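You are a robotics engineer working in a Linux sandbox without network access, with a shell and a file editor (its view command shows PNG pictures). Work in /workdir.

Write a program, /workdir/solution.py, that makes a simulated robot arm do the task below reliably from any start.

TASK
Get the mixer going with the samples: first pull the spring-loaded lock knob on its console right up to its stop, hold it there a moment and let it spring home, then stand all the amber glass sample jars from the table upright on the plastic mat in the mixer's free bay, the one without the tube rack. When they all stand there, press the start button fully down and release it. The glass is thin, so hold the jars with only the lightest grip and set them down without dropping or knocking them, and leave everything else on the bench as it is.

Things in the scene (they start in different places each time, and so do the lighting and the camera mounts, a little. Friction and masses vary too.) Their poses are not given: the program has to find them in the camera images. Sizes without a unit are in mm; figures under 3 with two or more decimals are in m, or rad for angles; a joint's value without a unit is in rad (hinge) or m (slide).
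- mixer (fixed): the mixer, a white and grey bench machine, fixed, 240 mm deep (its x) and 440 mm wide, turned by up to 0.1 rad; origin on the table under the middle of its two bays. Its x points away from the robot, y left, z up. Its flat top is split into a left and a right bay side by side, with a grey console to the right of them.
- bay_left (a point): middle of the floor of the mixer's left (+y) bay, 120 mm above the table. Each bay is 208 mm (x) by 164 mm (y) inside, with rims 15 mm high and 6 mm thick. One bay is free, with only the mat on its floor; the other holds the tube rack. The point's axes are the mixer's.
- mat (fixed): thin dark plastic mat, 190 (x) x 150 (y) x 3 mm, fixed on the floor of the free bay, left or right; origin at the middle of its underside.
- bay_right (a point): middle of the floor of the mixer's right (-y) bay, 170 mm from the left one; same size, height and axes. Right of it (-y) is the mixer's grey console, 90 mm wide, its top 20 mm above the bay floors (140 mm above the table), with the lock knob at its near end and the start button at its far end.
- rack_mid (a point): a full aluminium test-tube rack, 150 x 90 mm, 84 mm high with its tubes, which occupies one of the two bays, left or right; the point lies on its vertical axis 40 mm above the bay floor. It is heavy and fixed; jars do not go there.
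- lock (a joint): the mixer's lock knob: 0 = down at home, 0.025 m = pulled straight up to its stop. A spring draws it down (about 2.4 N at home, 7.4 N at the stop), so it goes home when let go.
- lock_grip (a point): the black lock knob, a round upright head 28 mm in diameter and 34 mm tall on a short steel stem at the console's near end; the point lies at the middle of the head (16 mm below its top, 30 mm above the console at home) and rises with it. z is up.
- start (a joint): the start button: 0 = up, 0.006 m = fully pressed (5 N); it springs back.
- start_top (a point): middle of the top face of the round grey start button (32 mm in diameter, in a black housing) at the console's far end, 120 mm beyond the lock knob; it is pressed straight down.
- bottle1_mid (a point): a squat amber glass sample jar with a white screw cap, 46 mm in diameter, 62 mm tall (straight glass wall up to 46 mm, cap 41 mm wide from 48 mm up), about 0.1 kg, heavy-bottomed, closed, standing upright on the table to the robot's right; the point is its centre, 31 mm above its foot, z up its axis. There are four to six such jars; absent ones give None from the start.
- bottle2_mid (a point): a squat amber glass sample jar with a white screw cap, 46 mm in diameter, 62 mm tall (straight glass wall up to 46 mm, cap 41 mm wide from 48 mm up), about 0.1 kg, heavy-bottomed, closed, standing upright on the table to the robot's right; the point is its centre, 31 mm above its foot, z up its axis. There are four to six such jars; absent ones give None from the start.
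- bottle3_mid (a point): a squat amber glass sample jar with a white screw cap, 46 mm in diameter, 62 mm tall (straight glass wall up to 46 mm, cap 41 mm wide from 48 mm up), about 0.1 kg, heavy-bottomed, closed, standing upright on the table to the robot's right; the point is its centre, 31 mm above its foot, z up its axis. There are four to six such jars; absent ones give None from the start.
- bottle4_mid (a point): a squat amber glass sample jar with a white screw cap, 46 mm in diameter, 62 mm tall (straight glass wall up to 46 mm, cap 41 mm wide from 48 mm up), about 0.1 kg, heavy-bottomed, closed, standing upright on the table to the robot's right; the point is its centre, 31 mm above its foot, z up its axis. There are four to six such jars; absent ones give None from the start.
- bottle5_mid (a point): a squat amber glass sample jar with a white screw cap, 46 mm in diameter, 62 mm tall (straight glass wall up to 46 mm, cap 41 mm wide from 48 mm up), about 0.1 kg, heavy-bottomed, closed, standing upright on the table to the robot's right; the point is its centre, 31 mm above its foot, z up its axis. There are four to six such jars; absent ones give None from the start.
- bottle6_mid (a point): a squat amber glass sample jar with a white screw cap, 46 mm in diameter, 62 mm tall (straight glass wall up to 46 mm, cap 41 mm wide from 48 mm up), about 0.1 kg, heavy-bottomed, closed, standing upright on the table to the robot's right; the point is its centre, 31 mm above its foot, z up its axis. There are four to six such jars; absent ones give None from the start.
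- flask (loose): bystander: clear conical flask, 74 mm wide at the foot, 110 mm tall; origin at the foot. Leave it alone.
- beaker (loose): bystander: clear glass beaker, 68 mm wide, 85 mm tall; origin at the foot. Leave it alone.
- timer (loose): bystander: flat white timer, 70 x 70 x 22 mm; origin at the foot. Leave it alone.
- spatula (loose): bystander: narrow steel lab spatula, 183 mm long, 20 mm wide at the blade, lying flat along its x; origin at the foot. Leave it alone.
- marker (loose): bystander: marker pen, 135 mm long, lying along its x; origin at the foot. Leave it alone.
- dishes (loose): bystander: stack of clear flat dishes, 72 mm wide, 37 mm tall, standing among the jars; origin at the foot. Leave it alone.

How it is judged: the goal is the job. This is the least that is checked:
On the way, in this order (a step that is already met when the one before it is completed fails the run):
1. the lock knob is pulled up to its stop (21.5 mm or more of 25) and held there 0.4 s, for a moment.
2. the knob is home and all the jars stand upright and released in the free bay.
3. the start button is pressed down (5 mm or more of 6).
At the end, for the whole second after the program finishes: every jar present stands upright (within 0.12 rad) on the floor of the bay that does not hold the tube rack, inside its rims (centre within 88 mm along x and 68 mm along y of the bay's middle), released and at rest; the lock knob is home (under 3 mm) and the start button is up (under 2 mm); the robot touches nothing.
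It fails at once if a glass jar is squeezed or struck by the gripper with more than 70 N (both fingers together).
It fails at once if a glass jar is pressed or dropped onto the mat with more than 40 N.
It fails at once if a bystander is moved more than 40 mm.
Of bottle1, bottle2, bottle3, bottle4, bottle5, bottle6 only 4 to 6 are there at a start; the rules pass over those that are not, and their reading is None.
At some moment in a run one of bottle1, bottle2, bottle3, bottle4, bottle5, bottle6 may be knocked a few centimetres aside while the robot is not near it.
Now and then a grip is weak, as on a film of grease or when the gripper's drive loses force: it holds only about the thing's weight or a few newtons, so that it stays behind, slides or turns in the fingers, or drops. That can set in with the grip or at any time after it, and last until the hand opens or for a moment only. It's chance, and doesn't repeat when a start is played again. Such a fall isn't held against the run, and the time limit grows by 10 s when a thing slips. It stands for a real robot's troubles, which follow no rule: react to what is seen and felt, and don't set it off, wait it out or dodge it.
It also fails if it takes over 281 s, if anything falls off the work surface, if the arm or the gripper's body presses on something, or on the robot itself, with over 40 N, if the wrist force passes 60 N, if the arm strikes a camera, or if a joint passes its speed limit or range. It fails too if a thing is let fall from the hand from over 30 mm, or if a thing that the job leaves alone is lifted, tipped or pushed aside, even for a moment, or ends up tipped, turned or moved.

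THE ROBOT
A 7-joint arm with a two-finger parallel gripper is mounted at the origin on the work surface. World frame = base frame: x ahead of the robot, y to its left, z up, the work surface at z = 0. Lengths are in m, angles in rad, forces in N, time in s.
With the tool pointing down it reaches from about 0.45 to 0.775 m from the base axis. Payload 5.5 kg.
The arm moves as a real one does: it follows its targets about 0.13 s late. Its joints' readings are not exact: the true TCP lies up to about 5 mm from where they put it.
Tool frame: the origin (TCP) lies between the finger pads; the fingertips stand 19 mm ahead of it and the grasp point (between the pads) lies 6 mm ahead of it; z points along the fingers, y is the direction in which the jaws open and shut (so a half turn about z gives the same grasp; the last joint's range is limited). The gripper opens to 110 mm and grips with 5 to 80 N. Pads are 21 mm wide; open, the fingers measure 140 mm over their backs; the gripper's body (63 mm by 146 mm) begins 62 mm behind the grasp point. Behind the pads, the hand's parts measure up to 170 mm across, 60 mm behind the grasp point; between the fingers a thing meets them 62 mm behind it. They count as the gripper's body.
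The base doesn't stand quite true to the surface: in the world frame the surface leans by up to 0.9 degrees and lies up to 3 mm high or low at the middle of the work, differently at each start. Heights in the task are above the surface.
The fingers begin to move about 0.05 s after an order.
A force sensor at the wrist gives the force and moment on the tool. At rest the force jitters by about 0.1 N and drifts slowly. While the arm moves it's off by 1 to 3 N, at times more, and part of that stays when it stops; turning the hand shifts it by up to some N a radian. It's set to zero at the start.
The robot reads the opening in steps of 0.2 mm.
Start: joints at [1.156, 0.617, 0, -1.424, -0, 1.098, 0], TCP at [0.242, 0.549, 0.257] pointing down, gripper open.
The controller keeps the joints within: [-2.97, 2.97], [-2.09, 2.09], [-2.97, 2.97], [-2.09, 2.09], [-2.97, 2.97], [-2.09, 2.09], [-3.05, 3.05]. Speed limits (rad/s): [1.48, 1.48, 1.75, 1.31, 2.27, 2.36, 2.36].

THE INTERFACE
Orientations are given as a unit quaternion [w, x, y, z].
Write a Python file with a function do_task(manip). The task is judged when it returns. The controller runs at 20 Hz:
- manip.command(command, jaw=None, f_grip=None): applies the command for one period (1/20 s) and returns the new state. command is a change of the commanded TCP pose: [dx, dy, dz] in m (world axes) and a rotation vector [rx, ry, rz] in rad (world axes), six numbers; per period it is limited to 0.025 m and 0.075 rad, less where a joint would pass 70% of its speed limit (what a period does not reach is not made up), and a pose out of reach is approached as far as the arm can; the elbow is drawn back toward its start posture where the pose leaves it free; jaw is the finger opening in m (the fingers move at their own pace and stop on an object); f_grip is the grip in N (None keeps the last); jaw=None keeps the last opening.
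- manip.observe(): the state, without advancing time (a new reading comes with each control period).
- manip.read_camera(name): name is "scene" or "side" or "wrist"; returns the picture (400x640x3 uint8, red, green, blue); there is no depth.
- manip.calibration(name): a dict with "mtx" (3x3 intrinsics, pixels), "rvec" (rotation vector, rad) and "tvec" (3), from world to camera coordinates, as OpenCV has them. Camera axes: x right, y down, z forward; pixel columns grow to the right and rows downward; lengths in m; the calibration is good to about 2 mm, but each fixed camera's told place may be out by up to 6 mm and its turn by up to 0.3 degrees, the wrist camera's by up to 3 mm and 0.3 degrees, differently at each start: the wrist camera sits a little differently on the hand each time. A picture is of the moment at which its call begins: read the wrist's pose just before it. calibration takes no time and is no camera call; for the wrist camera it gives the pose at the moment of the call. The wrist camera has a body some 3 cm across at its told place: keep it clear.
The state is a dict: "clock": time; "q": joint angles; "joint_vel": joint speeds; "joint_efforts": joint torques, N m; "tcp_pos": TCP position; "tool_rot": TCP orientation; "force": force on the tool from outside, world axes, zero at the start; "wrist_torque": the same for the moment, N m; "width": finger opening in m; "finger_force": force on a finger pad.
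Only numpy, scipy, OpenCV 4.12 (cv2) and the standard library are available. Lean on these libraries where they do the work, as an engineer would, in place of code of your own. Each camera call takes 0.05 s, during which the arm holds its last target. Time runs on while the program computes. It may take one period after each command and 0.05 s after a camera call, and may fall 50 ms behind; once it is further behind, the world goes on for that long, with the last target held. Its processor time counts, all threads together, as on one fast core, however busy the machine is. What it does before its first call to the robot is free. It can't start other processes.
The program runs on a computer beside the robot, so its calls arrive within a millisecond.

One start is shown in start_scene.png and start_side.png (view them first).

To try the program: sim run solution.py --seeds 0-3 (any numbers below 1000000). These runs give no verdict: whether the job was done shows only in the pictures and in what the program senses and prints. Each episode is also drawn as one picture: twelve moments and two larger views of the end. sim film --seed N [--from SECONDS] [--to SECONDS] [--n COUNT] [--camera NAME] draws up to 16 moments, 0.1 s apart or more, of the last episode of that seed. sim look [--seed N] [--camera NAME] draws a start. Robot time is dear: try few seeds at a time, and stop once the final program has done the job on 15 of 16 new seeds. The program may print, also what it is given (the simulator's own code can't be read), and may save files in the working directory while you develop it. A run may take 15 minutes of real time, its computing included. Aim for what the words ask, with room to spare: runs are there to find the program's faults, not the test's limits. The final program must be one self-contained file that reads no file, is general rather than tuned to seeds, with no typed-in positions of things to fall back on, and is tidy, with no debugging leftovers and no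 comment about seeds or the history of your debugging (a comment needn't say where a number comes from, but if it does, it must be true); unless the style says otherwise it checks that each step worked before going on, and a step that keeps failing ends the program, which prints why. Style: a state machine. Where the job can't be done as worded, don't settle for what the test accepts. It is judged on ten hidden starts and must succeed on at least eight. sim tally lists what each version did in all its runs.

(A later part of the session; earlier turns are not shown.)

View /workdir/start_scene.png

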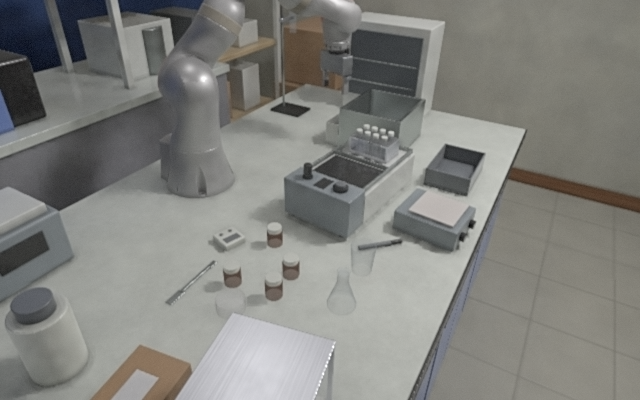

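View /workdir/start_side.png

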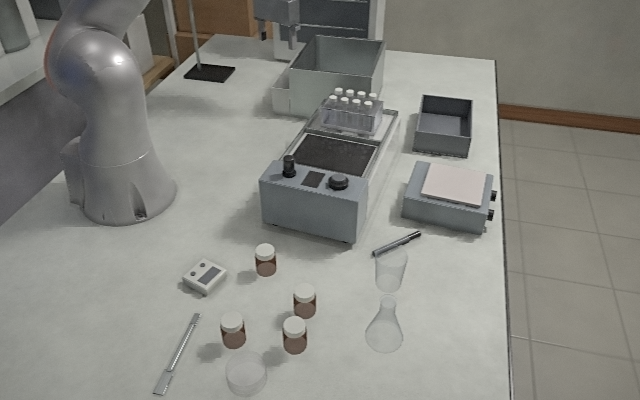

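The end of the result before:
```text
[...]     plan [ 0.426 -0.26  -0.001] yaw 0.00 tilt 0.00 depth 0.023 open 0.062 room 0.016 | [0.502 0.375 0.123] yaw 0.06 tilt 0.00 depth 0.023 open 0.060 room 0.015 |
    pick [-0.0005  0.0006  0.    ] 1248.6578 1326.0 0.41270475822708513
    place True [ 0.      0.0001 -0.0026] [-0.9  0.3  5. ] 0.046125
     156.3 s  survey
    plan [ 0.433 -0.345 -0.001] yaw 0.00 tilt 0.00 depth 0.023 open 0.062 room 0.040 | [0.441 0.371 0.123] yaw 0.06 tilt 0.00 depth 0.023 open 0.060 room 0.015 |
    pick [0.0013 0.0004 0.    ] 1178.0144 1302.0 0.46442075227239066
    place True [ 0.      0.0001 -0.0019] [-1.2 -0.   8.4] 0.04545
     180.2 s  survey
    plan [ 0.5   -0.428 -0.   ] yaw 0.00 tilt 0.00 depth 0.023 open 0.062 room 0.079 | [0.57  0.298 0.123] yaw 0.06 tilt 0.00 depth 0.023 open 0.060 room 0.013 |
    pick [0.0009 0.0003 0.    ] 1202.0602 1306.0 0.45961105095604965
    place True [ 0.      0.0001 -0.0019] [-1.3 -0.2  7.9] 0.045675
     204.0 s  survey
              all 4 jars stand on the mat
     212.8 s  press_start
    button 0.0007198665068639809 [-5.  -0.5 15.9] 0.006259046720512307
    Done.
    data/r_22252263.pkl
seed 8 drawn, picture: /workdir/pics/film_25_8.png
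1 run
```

```bash
cd /workdir; cp solution.py dev/src.py; grep -v '#DEV' dev/src.py > solution.py; awk 'length>120{print FILENAME": "FNR}' solution.py; python3 -m pyflakes solution.py 2>/dev/null; wc -l solution.py; sed -n '1,66p;690,1100p' solution.py
```

```bash
cd /workdir; sim run solution.py --seeds 100-103 > v1.txt; grep -vE '  (carry|place|choose|pick|survey|find_mixer|pull_lock|check_lock|first_survey|lost_jar)$|printed' v1.txt
```

```text
1097 solution.py
"""Pull the mixer's lock knob, stand the sample jars in its free bay and press start.

The program is a state machine (class Job). It finds everything with the wrist camera, by fitting
the known shapes to the pictures, and feels every contact with the wrist force sensor.
Lengths are in m, angles in rad, forces in N.
"""
import itertools
from collections import Counter, deque
from dataclasses import dataclass
from functools import cached_property

import cv2
import numpy as np
from scipy.optimize import minimize
from scipy.spatial.transform import Rotation

cv2.setNumThreads(1)

PERIOD = 0.05
UP = np.array([0.0, 0.0, 1.0])

# The hand, in the tool frame.
TIP, GRASP_POINT = 0.019, 0.006
PAD_LENGTH, PAD_HALF, FINGER_THICK = 0.026, 0.0105, 0.015
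FULL_OPEN = 0.110
WRIST_TO_TCP, WRIST_NEAREST = 0.265, 0.412      # the wrist cannot come nearer the base axis than this
HAND_PARTS = [((-0.032, -0.085, -0.30), (0.032, 0.085, -0.054)),     # body
              ((-0.088, 0.0, -0.30), (-0.040, 0.045, -0.098)),       # camera
              ((-0.060, -0.060, -0.30), (0.060, 0.060, -0.140))]     # wrist

# The jars and the other glassware.
JAR_R, WALL_TOP, CAP_R, CAP_FOOT, JAR_H = 0.023, 0.046, 0.0205, 0.048, 0.062
FEWEST_JARS = 4
LYING = np.pi / 2
DISHES_R, DISHES_H = 0.0355, 0.037
GLASSWARE = {       # radius of the foot, radius of the top, height
    "flask": (0.0365, 0.015, 0.110), "beaker": (0.027, 0.0335, 0.085), "dishes": (DISHES_R, DISHES_R, DISHES_H)}

# The mixer, measured from the middle of its console's top.
CONSOLE_H = 0.140
BAY_Y = (0.133, 0.303)
MAT_Z, RIM_Z, RACK_TOP = -0.017, -0.005, 0.064
KNOB_TOP = np.array([-0.060, 0.0, 0.046])
BUTTON_TOP = np.array([0.060, 0.0, 0.021])
KNOB_D, KNOB_TRAVEL, BUTTON_TRAVEL = 0.028, 0.025, 0.006

# How the job is done.
JAR_GRIP, KNOB_GRIP = 5.0, 25.0
JAR_OPENING = 0.062
WALL_HOLD, CAP_HOLD = 0.027, 0.050       # height of the fingertips above a standing jar's foot
KNOB_STOP_FORCE, BUTTON_STOP_FORCE = 12.0, 10.0
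RIGHTING_TILT, FREE_TILT = np.radians(45), np.radians(25)      # the hand leans far only sideways
SLOTS = np.array([(x, y, 0.0) for y in (0.041, -0.041) for x in (0.062, 0.0, -0.062)])
ENOUGH_ROOM = 0.005
MAX_FAILURES, MAX_FRUITLESS_MOVES = 5, 8

# Where the hand goes to look ahead of the robot and to its right.
FRONT_LOOKOUT = np.array([0.52, 0.08, 0.40])
RIGHT_LOOKOUTS = np.array([[0.49, -0.15, 0.34], [0.49, -0.38, 0.34]])
FAR_LOOKOUTS = np.array([[0.63, -0.34, 0.34], [0.63, -0.16, 0.34]])


class Abort(Exception):
    """The job cannot go on."""


        """Closes the fingers slowly on a thing of the given size; returns the opening they stop at."""
        for opening in np.arange(self.width, size - 0.004, -0.0015):
            self.step(jaw=opening, f_grip=force)
        self.wait(0.1)
        self.step(jaw=0.0, f_grip=force)
        self.wait(0.2)
        return self.width

    def shot(self):
        state, calibration = self.manip.observe(), self.manip.calibration("wrist")
        return self.manip.read_camera("wrist"), calibration, state

    def view(self, hide_held_jar=False):
        return View(*self.shot(), self.mount_error, hide_held_jar)


# ---------------------------------------------------------------- planning grasps

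@dataclass
class Grasp:
    """The hand on a jar, either where the jar is or where it is to go."""
    jar: Jar
    yaw: float
    tilt: float
    depth: float                # from the jar's centre back along the fingers to the TCP
    opening: float
    room: float = 0.0

    @property
    def axes(self):
        return hand_down(self.yaw, self.tilt)

    @property
    def tcp(self):
        return self.backed_off(0.0)

    @property
    def skew(self):
        """Angle from the fingers to the jar's axis."""
        return self.jar.lean * np.cos(self.jar.heading - self.yaw) - self.tilt

    @property
    def can_stand(self):
        return abs(self.skew) < RIGHTING_TILT + 0.1

    def backed_off(self, distance):
        return self.jar.centre - self.axes[:, 2] * (self.depth + distance)

    def measured(self, obstacles):
        """Sets room, the margin to the obstacles and to the arm's inner reach."""
        near = obstacles[np.argsort(flat_distance(obstacles, self.jar.centre))[:1500]]
        reach = np.linalg.norm(self.backed_off(WRIST_TO_TCP)[:2]) - WRIST_NEAREST
        self.room = min(reach, clearance(self.tcp, self.axes, self.opening, near))
        return self


def first_roomy(grasps):
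    """The first of the grasps that has enough room, or else the one that has the most."""
    tried = []
    for grasp in grasps:
        if grasp.room > ENOUGH_ROOM:
            return grasp
        tried.append(grasp)
    return max(tried, key=lambda grasp: grasp.room)


def grasp_standing(jar, obstacles):
    """From above on the glass wall; for want of room on the cap, or with the hand leaning aside."""
    def best(hold, opening, tilts):
        grasps = [Grasp(jar, yaw, tilt, hold + TIP - WALL_TOP / 2, opening).measured(obstacles)
                  for yaw in np.radians(np.arange(-90, 91, 10)) for tilt in tilts]
        return max(grasps, key=lambda grasp: min(grasp.room, 0.015) - 0.001 * abs(grasp.yaw))

    return first_roomy(best(*way) for way in [
        (WALL_HOLD, JAR_OPENING, [0.0]), (WALL_HOLD, JAR_OPENING - 0.007, [0.0]),
        (CAP_HOLD, 2 * CAP_R + 0.011, [0.0]), (WALL_HOLD, JAR_OPENING - 0.004, [0.26, -0.26])])


def yaws_along(jar):
    """The hand's yaws that put the jaws across a fallen jar, the one easier for the wrist first."""
    radial = azimuth(jar.centre)
    yaw = within_quarter_turn(jar.heading, radial)
    return [yaw, yaw - np.copysign(np.pi, yaw - radial)] if abs(yaw - radial) > np.pi / 4 else [yaw]


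def grasps_to_right(jar):
    """Grasps leaning towards a lying jar's cap; swinging the hand over then stands the jar up."""
    return [Grasp(jar, yaw, RIGHTING_TILT * np.cos(yaw - jar.heading), GRASP_POINT + 0.004, JAR_OPENING)
            for yaw in yaws_along(jar) if abs(np.cos(yaw - azimuth(jar.centre))) < 0.35]


def grasp_fallen(jar, obstacles, on_table):
    """Along a jar that only leans; across one that lies, so as to right it if the arm can do that there."""
    if jar.lean < np.radians(50):
        grasps, tilt, depths = [], min(jar.lean, FREE_TILT), (0.020, 0.032)
    else:
        grasps = grasps_to_right(jar) if on_table else []
        tilt, depths = max(jar.lean - LYING, -FREE_TILT), (GRASP_POINT + 0.002, GRASP_POINT + 0.007)
    grasps += [Grasp(jar, yaw, tilt * np.cos(yaw - jar.heading), depth, opening)
               for depth in depths for opening in (JAR_OPENING, JAR_OPENING - 0.008) for yaw in yaws_along(jar)]
    return first_roomy([grasp.measured(obstacles) for grasp in grasps])


def set_down_at(place, yaw, grasp, obstacles):
    """The grasp as it will be with its jar set down at place, standing if the grasp allows."""
    lean = 0.0 if grasp.can_stand else LYING
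    jar = Jar(place + UP * JAR_R, lean, grasp.jar.heading + yaw - grasp.yaw)
    tilt = np.copysign(lean, grasp.skew) - grasp.skew
    goal = Grasp(jar, yaw, tilt, grasp.depth, grasp.opening - 0.002).measured(obstacles)
    beside = obstacles[obstacles[:, 2] > place[2] + 0.004]
    goal.room = min(goal.room, flat_distance(beside, place).min() - (JAR_R if jar.standing else 0.040))
    if not jar.standing:
        goal.room = min(goal.room, max(each.measured(obstacles).room for each in grasps_to_right(jar)))
    return goal


# ---------------------------------------------------------------- the job

class Job:
    """Each state is a method that returns the next state, or None at the end."""

    def __init__(self, manip):
        self.arm = Arm(manip)
        self.failures = Counter()
        self.mixer = self.bench = None
        self.glassware = None       # points on the flask, the beaker and the dishes
        self.first_places = []      # where the jars stood at first
        self.jars = []              # the jars as last seen, but for the one being moved
        self.most_placed = 0
        self.fruitless_moves = 0
        self.grasp = self.goal = None

    def run(self):
        state = self.find_mixer
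        try:
            while state:
                print(f"{self.arm.state['clock']:6.1f} s  {state.__name__}")
                state = state()
            print("Done.")
        except Abort as reason:
            print(f"Stopped in {state.__name__}: {reason}.")

    def retry(self, state, reason):
        self.failures[reason] += 1
        if self.failures[reason] >= MAX_FAILURES:
            raise Abort(f"{reason}, {MAX_FAILURES} times")
        print(f"          {reason}")
        return state

    # ---- getting about

    @property
    def cruise(self):
        """TCP height at which a jar clears everything on the way, even if it hangs by its cap."""
        highest = KNOB_TOP[2] if self.mixer.free_y < self.mixer.rack_y else RACK_TOP
        return self.mixer.origin[2] + highest + JAR_H + TIP + 0.005

    def rise(self):
        if self.arm.pos[2] < self.cruise - 0.002:
            self.arm.go(at_height(self.arm.pos, self.cruise), speed=0.2)

    def travel(self, pos, axes, opening=None):
        """Goes up, across and down to a pose, changing the opening of the fingers up there."""
        self.rise()
        self.arm.step(jaw=opening)
        self.arm.go(at_height(pos, max(pos[2], self.cruise)), axes)
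        if pos[2] < self.cruise:
            self.arm.go(pos, speed=0.2)

    def look_from(self, lookouts, holding=False):
        views = []
        for lookout in lookouts:
            self.travel(lookout, hand_down(0), None if holding else FULL_OPEN)
            views.append(self.arm.view(hide_held_jar=holding))
        return views

    def bay_lookouts(self):
        return self.mixer.mat + [[-0.04, 0.06, 0.22], [-0.04, -0.11, 0.22]]

    # ---- the mixer and its lock

    def find_mixer(self):
        arm = self.arm
        arm.step(jaw=FULL_OPEN)
        arm.go(at_height(arm.pos, FRONT_LOOKOUT[2]))
        arm.go(FRONT_LOOKOUT, hand_down(0))
        shots = [arm.shot()]
        rough = spot_mixer(View(*shots[0], arm.mount_error))
        for y in (0.08, -0.08):
            arm.go(rough.world([-0.045, y, 0.16]))
            shots.append(arm.shot())
        arm.mount_error = find_mount_error([View(*shot, np.zeros(3)) for shot in shots])
        self.mixer, quality = refine_mixer(rough, [View(*shot, arm.mount_error) for shot in shots])
        if quality < 0.4:
            return self.retry(self.find_mixer, "the mixer's console was not recognised")
        self.bench = Bench(self.mixer)
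        return self.pull_lock

    def pull_lock(self):
        arm, opening = self.arm, KNOB_D + 0.024
        self.travel(self.mixer.world(KNOB_TOP) + UP * (TIP + 0.008), hand_down(self.mixer.yaw), opening)
        if arm.feel(-UP * (0.008 + PAD_LENGTH), 0.025, 5.0, arm.force):
            arm.yield_to_contact()
            return self.retry(self.find_mixer, "the fingers met something beside the lock knob")
        arm.settle()
        rest, home = arm.wait(0.2), arm.tcp[2]
        held = (abs(arm.grip(KNOB_D, KNOB_GRIP) - KNOB_D) < 0.004
                and (arm.feel(UP * (KNOB_TRAVEL - 0.004), 0.02, KNOB_STOP_FORCE, rest)
                     or arm.feel(UP * 0.010, 0.003, KNOB_STOP_FORCE, rest))
                and all((rest - arm.wait(0.1))[2] > 0.75 * KNOB_STOP_FORCE for _ in range(10))
                and arm.tcp[2] - home > KNOB_TRAVEL - 0.002)
        arm.release(opening)
        return self.check_lock if held else self.retry(self.pull_lock, "the lock knob was not held at its stop")

    def check_lock(self):
        view, = self.look_from([self.mixer.world([-0.07, -0.07, 0.16])])
        home, pulled = (view.edge_strength(ring_edges(self.mixer.world(KNOB_TOP + UP * lift), 0.012))
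                        for lift in (0.0, KNOB_TRAVEL))
        return self.first_survey if home > pulled else self.retry(self.pull_lock, "the lock knob did not spring home")

    # ---- looking for jars and choosing the next move

    def jars_in(self, views):
        """The jars in the views; those on the table are put at its height, which is known better."""
        jars = find_jars(views, self.bench)
        for jar in jars:
            if abs(jar.bottom[2] - self.table_height(jar.centre)) < 0.010:
                jar.centre[2] = self.table_height(jar.centre) + JAR_R
        return jars

    def table_height(self, point):
        """From a plane through the places where the jars first stood, with its slope kept small."""
        middle = np.mean(self.first_places, axis=0)
        spread = self.first_places - middle
        slope = np.linalg.lstsq(np.r_[spread[:, :2], 0.15 * np.eye(2)], np.r_[spread[:, 2], 0, 0], rcond=None)[0]
        return middle[2] + slope @ (point - middle)[:2]

    def on_table(self, jar):
        return jar.bottom[2] < self.mixer.origin[2] - CONSOLE_H / 2

    def on_mat(self, jar):
        return jar.standing and np.all(np.abs(self.mixer.from_mat(jar.bottom)) < [0.073, 0.053, 0.012])

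    def in_slot(self, jar):
        return self.on_mat(jar) and flat_distance(SLOTS, self.mixer.from_mat(jar.bottom)).min() < 0.008

    def obstacles(self, but=None):
        jars = [jar.points() for jar in self.jars if jar is not but]
        return np.concatenate([self.mixer.points(), self.glassware] + jars)

    def first_survey(self):
        views = self.look_from(np.r_[RIGHT_LOOKOUTS, FAR_LOOKOUTS])
        self.jars = find_jars(views, self.bench)
        if len(self.jars) < FEWEST_JARS:
            return self.retry(self.first_survey, "too few jars were seen")
        self.first_places = [jar.bottom for jar in self.jars]
        feet = find_glassware(views, np.median(self.first_places, axis=0)[2], self.jars)
        if len(feet) < len(GLASSWARE):
            return self.retry(self.first_survey, "some of the clear glassware was not seen")
        self.glassware = np.concatenate([cone(foot, *GLASSWARE[name]) for name, foot in feet.items()])
        self.bench.dishes = feet["dishes"]
        return self.choose

    def survey(self):
        """Looks again at the table, and at the bay too if the hand has come near the mixer."""
        if self.mixer.local(self.arm.pos)[1] < -0.1:
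            seen = self.jars_in(self.look_from(RIGHT_LOOKOUTS[::-1]))
            self.jars = [jar for jar in self.jars if not self.on_table(jar)] + list(filter(self.on_table, seen))
        else:
            lookouts = np.r_[self.bay_lookouts(), RIGHT_LOOKOUTS]
            more_to_fetch = any(map(self.on_table, self.jars))
            self.jars = self.jars_in(self.look_from(lookouts if more_to_fetch else lookouts[::-1]))
        return self.choose if len(self.jars) >= len(self.first_places) else self.wide_survey

    def wide_survey(self):
        lookouts = np.r_[RIGHT_LOOKOUTS, FAR_LOOKOUTS, [FRONT_LOOKOUT], self.bay_lookouts()]
        self.jars = self.jars_in(self.look_from(lookouts))
        return self.choose

    def choose(self):
        if all(self.on_mat(jar) for jar in self.jars):
            if len(self.jars) < len(self.first_places):
                return self.retry(self.wide_survey, "a jar is missing")
            print(f"          all {len(self.jars)} jars stand on the mat")
            return self.press_start

        placed = sum(self.in_slot(jar) for jar in self.jars)
        if placed > self.most_placed:
            self.most_placed, self.fruitless_moves = placed, 0
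            self.failures.clear()
        self.fruitless_moves += 1
        if self.fruitless_moves > MAX_FRUITLESS_MOVES:
            raise Abort(f"{MAX_FRUITLESS_MOVES} moves in a row brought no further jar into the bay")

        def urgency(grasp):
            """Jars astray on the mixer come first, those lying on the table last, else the nearest."""
            return (grasp.room > 0.001, not self.on_table(grasp.jar), grasp.jar.standing, grasp.can_stand,
                    min(grasp.room, ENOUGH_ROOM), -flat_distance(grasp.tcp, self.mixer.origin))

        self.grasp = max((self.plan_grasp(jar) for jar in self.jars if not self.in_slot(jar)), key=urgency)
        self.jars = [jar for jar in self.jars if jar is not self.grasp.jar]
        self.goal = self.plan_goal()
        return self.pick

    def plan_grasp(self, jar):
        if jar.standing:
            return grasp_standing(jar, self.obstacles(but=jar))
        return grasp_fallen(jar, self.obstacles(but=jar), self.on_table(jar))

    def plan_goal(self):
        """A free slot on the mat for a jar held upright; else a clear spot on the table, where the jars stood."""
        obstacles, grasp, mixer = self.obstacles(), self.grasp, self.mixer
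        if abs(grasp.skew) < 0.1:
            goal = first_roomy([set_down_at(mixer.mat + turn(mixer.yaw) @ slot, mixer.yaw, grasp, obstacles)
                                for slot in SLOTS])
            if goal.room > 0.002:
                return goal
        middle = np.mean(self.first_places, axis=0)
        goals = []
        for a, b in itertools.combinations_with_replacement(self.first_places, 2):
            place = (a + b) / 2
            yaws = [azimuth(place) + side * np.pi / 2 for side in (1, -1)]
            goals += [set_down_at(place, yaw, grasp, obstacles) for yaw in yaws if abs(yaw - grasp.yaw) < 2.8]
        return max(goals, key=lambda g: min(g.room, 0.015) - 0.03 * flat_distance(g.jar.centre, middle)
                   - 0.001 * abs(g.yaw - grasp.yaw))

    # ---- moving a jar

    def empty_handed(self):
        return self.arm.width < 2 * CAP_R - 0.008

    def pick(self):
        arm, grasp = self.arm, self.grasp
        above = JAR_H - WALL_TOP / 2 + TIP + 0.007 - grasp.depth      # the fingertips are just clear of the jar
        self.travel(grasp.backed_off(above + 0.035), grasp.axes, grasp.opening + 0.015)
        view = arm.view()
        arm.step(jaw=grasp.opening)
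        centre = spot_again(grasp.jar, view)
        if centre is None or not undisturbed(view, centre, self.jars + [grasp.jar]):
            return self.retry(self.survey, "a jar was no longer where it had been seen")
        grasp.jar.centre = centre
        arm.go(grasp.backed_off(above))
        if arm.feel(grasp.tcp - arm.pos, 0.025, 4.0, arm.force):
            arm.yield_to_contact()
            return self.retry(self.survey, "the fingers met something beside a jar")
        arm.settle()
        if not 2 * CAP_R - 0.003 < arm.grip(2 * CAP_R, JAR_GRIP) < 2 * JAR_R + 0.004:
            arm.release(grasp.opening)
            return self.retry(self.survey, "the fingers did not close on a jar")
        return self.carry

    def carry(self):
        arm, goal = self.arm, self.goal
        for pos, axes in ((arm.pos, None), (goal.tcp, goal.axes)):
            arrived = arm.glide(at_height(pos, self.cruise), axes, speed=0.16, alarm=self.empty_handed)
            if self.empty_handed():
                return self.lost_jar
            if not arrived:
                raise Abort("the jar met something on its way")
        arm.go(at_height(goal.tcp, self.cruise), goal.axes)
        if self.on_table(goal.jar) or undisturbed(arm.view(hide_held_jar=True), goal.jar.centre, self.jars):
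            return self.place
        return self.retry(self.review_bay, "a jar in the bay has moved")

    def review_bay(self):
        """With a jar in hand, looks over the bay again and chooses another place for it."""
        seen = self.jars_in(self.look_from(self.bay_lookouts() - [0.02, 0, 0], holding=True))
        self.jars = [jar for jar in self.jars if self.on_table(jar)] + [jar for jar in seen if not self.on_table(jar)]
        self.goal = self.plan_goal()
        return self.carry

    def place(self):
        arm, goal = self.arm, self.goal
        slack = JAR_H - WALL_HOLD       # the jar may have slid this far down in the fingers
        if not arm.glide(goal.tcp + UP * slack, speed=0.12, bump=5.0, alarm=self.empty_handed):
            if self.empty_handed():
                return self.lost_jar
            return self.retry(self.review_bay, "the jar met something above its place")
        arm.settle()
        rest = arm.wait(0.1)
        landed = arm.feel(-UP * (slack - 0.005), 0.02, 1.8, rest) or arm.feel(-UP * 0.014, 0.006, 1.8, rest)
        arm.yield_to_contact()
        if self.empty_handed():
            return self.lost_jar
        arm.release(goal.opening)
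        return self.survey if landed else self.retry(self.survey, "the jar was not felt to land")

    def lost_jar(self):
        self.arm.settle()
        return self.retry(self.survey, "a jar slipped from the fingers")

    # ---- the start button

    def press_start(self):
        arm = self.arm
        self.travel(self.mixer.world(BUTTON_TOP) + UP * (TIP + 0.008), hand_down(self.mixer.yaw), 0.0)
        rest = arm.wait(0.3)
        touched = arm.feel(-UP * 0.016, 0.006, 0.8, rest)
        top = arm.tcp[2]
        pressed = (touched and arm.feel(-UP * (BUTTON_TRAVEL + 0.004), 0.003, BUTTON_STOP_FORCE, rest)
                   and (arm.wait(0.4) - rest)[2] > BUTTON_STOP_FORCE and top - arm.tcp[2] > BUTTON_TRAVEL - 0.0012)
        arm.feel(UP * 0.012, 0.02, np.inf, rest)
        self.rise()
        return None if pressed else self.retry(self.press_start, "the start button did not go fully down")


def do_task(manip):
    Job(manip).run()
```

```text
seed 100: ran (185.01 s, 4.61 s of it while the program computed)
  peaks (forces smoothed over 0.04 s; joint_speed as a share of its limit): {'wrist_N': 28.28, 'joint_speed': 0.68}
              a jar slipped from the fingers
              all 6 jars stand on the mat
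     174.8 s  press_start
    Done.
seed 101: ran (164.16 s, 5.81 s of it while the program computed)
  peaks (forces smoothed over 0.04 s; joint_speed as a share of its limit): {'wrist_N': 23.72, 'joint_speed': 0.66}
              all 6 jars stand on the mat
     154.7 s  press_start
    Done.
seed 102: ran (161.82 s, 5.37 s of it while the program computed)
  peaks (forces smoothed over 0.04 s; joint_speed as a share of its limit): {'wrist_N': 22.73, 'joint_speed': 0.69}
              all 6 jars stand on the mat
     152.0 s  press_start
    Done.
seed 103: ran (196.69 s, 5.74 s of it while the program computed)
  peaks (forces smoothed over 0.04 s; joint_speed as a share of its limit): {'wrist_N': 25.55, 'joint_speed': 0.68}
              a jar slipped from the fingers
              a jar slipped from the fingers
              all 6 jars stand on the mat
     186.7 s  press_start
    Done.
seed 100 drawn, picture: /workdir/pics/film_29_100.png
seed 101 drawn, picture: /workdir/pics/film_29_101.png
seed 102 drawn, picture: /workdir/pics/film_29_102.png
seed 103 drawn, picture: /workdir/pics/film_29_103.png
4 run
```

```bash
cd /workdir; cat > dev/ends.py <<'E'
import sys,cv2,numpy as np,glob
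T=[]
for f in sys.argv[1:]:
    im=cv2.imread(f); a=cv2.resize(im[:225,:300],(500,375)); b=cv2.resize(im[450:675,900:],(500,375)); c=cv2.resize(im[675:,600:],(500,375)); d=cv2.resize(im[675:,:600],(500,375))
    T.append(np.hstack([a,b,c,d]))
cv2.imwrite('a.png',np.vstack(T))
E
python3 dev/ends.py pics/film_29_10?.png; python3 - <<'E'
import pickle,glob,numpy as np,sys
sys.path.insert(0,'.')
from solution import *
M=[];C=[]
for f in sorted(glob.glob('data/r_*.pkl')):
    d=pickle.load(open(f,'rb'));L=d['log'];dz=np.diff(L[:,3]);k=(dz<-.0002)&(dz>-.0011)&(L[1:,8]>3)
    idx=np.flatnonzero(np.diff(np.r_[0,k,0])).reshape(-1,2)
    for a,b in idx:
        if b-a>18: M.append((L[a:b-3,6]-L[a-3:a,6].mean()).max())
    v=View(*d['shots'][0],np.zeros(3));m=Mixer(*d['mixer'])
    c=[sum(np.abs(sample(g,v.project(m.world(lattice(np.linspace(-.06,.06,60),y+np.linspace(-.04,.04,40),[MAT_Z]))))).mean() for g in v.gradients(1.5)) for y in BAY_Y];C.append(max(c)/min(c))
print(len(M),np.sort(M)[-10:].round(2));print(np.round(C,1))
E
```

View /workdir/a.png

```text
81 [0.57 0.58 0.58 0.59 0.61 0.61 0.63 0.65 0.67 0.69]
[16.6  5.1 13.8 14.  12.8  5.1 12.9 14.  14.1 14.  14.  13.8 14.  13.9
  5.1  5.1 14.  14. ]
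```

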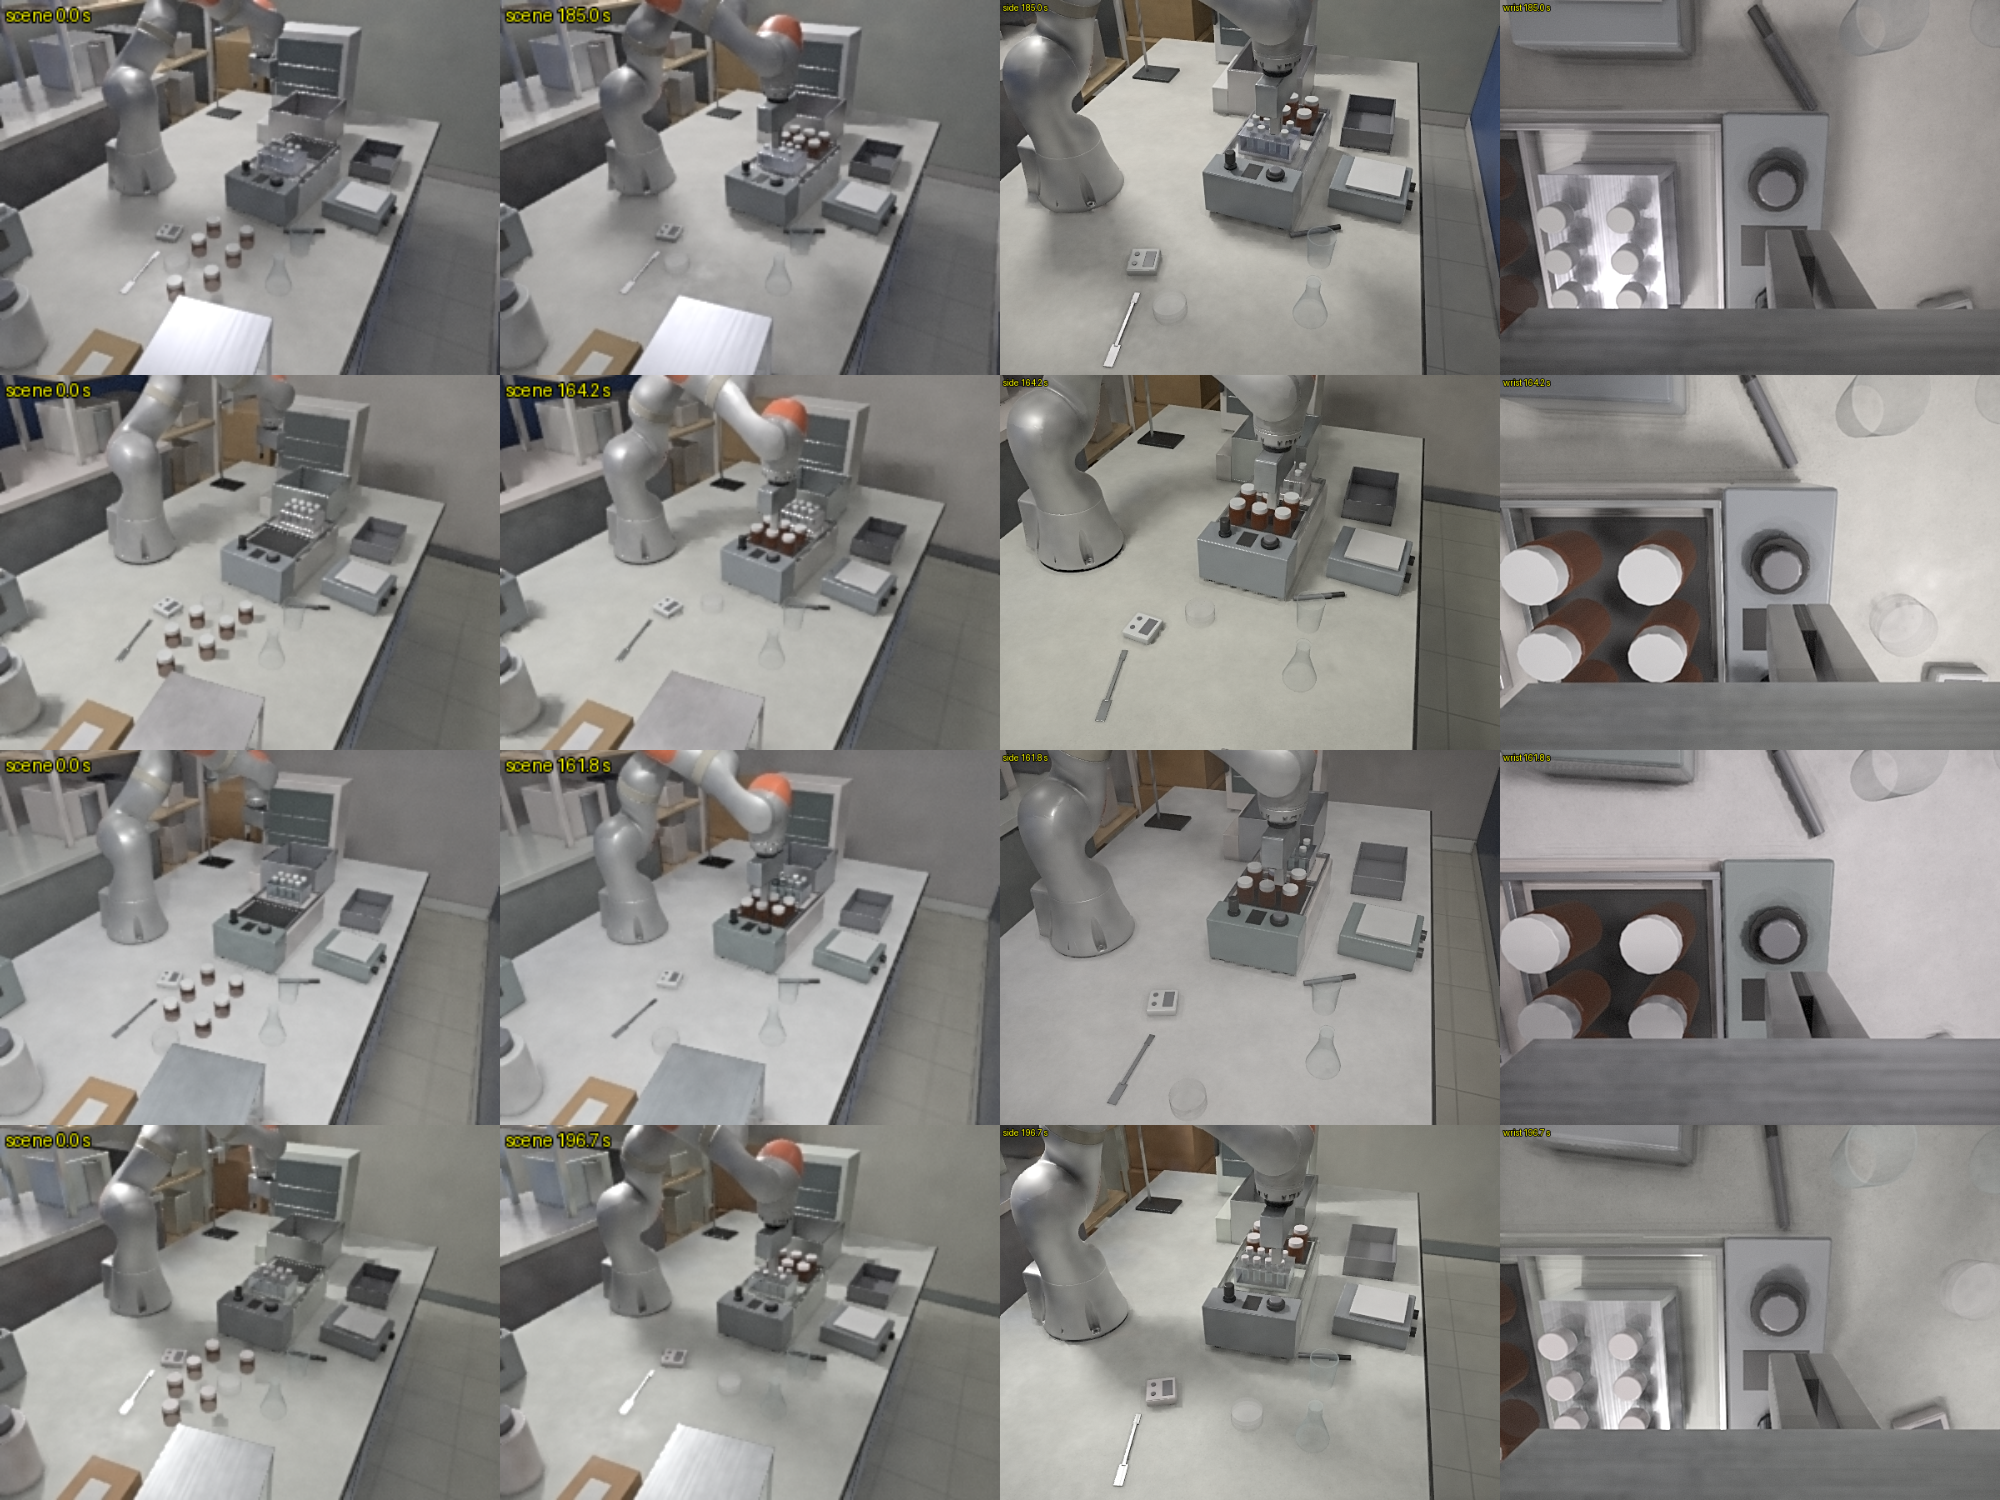

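```bash
cd /workdir; for f in solution.py dev/src.py; do sed -i 's|slack = JAR_H - WALL_HOLD       # the jar may have slid this far down in the fingers|slack = JAR_H - WALL_HOLD + 0.006      # room for a jar that has slid down in the fingers|' $f; done; grep -n "slack =" solution.py
sim run solution.py --seeds 200-207 > v2.txt; grep -vE '  (carry|place|choose|pick|survey|find_mixer|pull_lock|check_lock|first_survey|press_start)$|printed' v2.txt
```

```text
1063:        slack = JAR_H - WALL_HOLD + 0.006      # room for a jar that has slid down in the fingers
seed 200: ran (165.79 s, 3.94 s of it while the program computed)
  peaks (forces smoothed over 0.04 s; joint_speed as a share of its limit): {'wrist_N': 24.24, 'joint_speed': 0.69}
      77.5 s  lost_jar
              a jar slipped from the fingers
              all 5 jars stand on the mat
    Done.
seed 201: ran (185.84 s, 4.74 s of it while the program computed)
  peaks (forces smoothed over 0.04 s; joint_speed as a share of its limit): {'wrist_N': 24.98, 'joint_speed': 0.68}
      99.4 s  lost_jar
              a jar slipped from the fingers
              all 6 jars stand on the mat
    Done.
seed 202: ran (160.99 s, 5.09 s of it while the program computed)
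  peaks (forces smoothed over 0.04 s; joint_speed as a share of its limit): {'wrist_N': 26.6, 'joint_speed': 0.66}
              all 5 jars stand on the mat
    Done.
seed 203: ran (123.32 s, 3.32 s of it while the program computed)
  peaks (forces smoothed over 0.04 s; joint_speed as a share of its limit): {'wrist_N': 25.32, 'joint_speed': 0.7}
              all 4 jars stand on the mat
    Done.
seed 204: ran (186.9 s, 5.7 s of it while the program computed)
  peaks (forces smoothed over 0.04 s; joint_speed as a share of its limit): {'wrist_N': 26.08, 'joint_speed': 0.66}
      30.7 s  lost_jar
              a jar slipped from the fingers
              all 6 jars stand on the mat
    Done.
seed 205: ran (153.79 s, 4.54 s of it while the program computed)
  peaks (forces smoothed over 0.04 s; joint_speed as a share of its limit): {'wrist_N': 27.28, 'joint_speed': 0.7}
              all 5 jars stand on the mat
    Done.
seed 206: ran (198.14 s, 7.99 s of it while the program computed)
  peaks (forces smoothed over 0.04 s; joint_speed as a share of its limit): {'wrist_N': 22.79, 'joint_speed': 0.7}
      52.8 s  lost_jar
              a jar slipped from the fingers
              all 6 jars stand on the mat
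    Done.
seed 207: ran (192.1 s, 7.8 s of it while the program computed)
  peaks (forces smoothed over 0.04 s; joint_speed as a share of its limit): {'wrist_N': 24.38, 'joint_speed': 0.7}
              a jar in the bay has moved
      57.7 s  review_bay
              all 6 jars stand on the mat
    Done.
seed 200 drawn, picture: /workdir/pics/film_37_200.png
seed 201 drawn, picture: /workdir/pics/film_37_201.png
seed 202 drawn, picture: /workdir/pics/film_37_202.png
seed 203 drawn, picture: /workdir/pics/film_37_203.png
seed 204 drawn, picture: /workdir/pics/film_37_204.png
seed 205 drawn, picture: /workdir/pics/film_37_205.png
seed 206 drawn, picture: /workdir/pics/film_37_206.png
seed 207 drawn, picture: /workdir/pics/film_37_207.png
8 run
```

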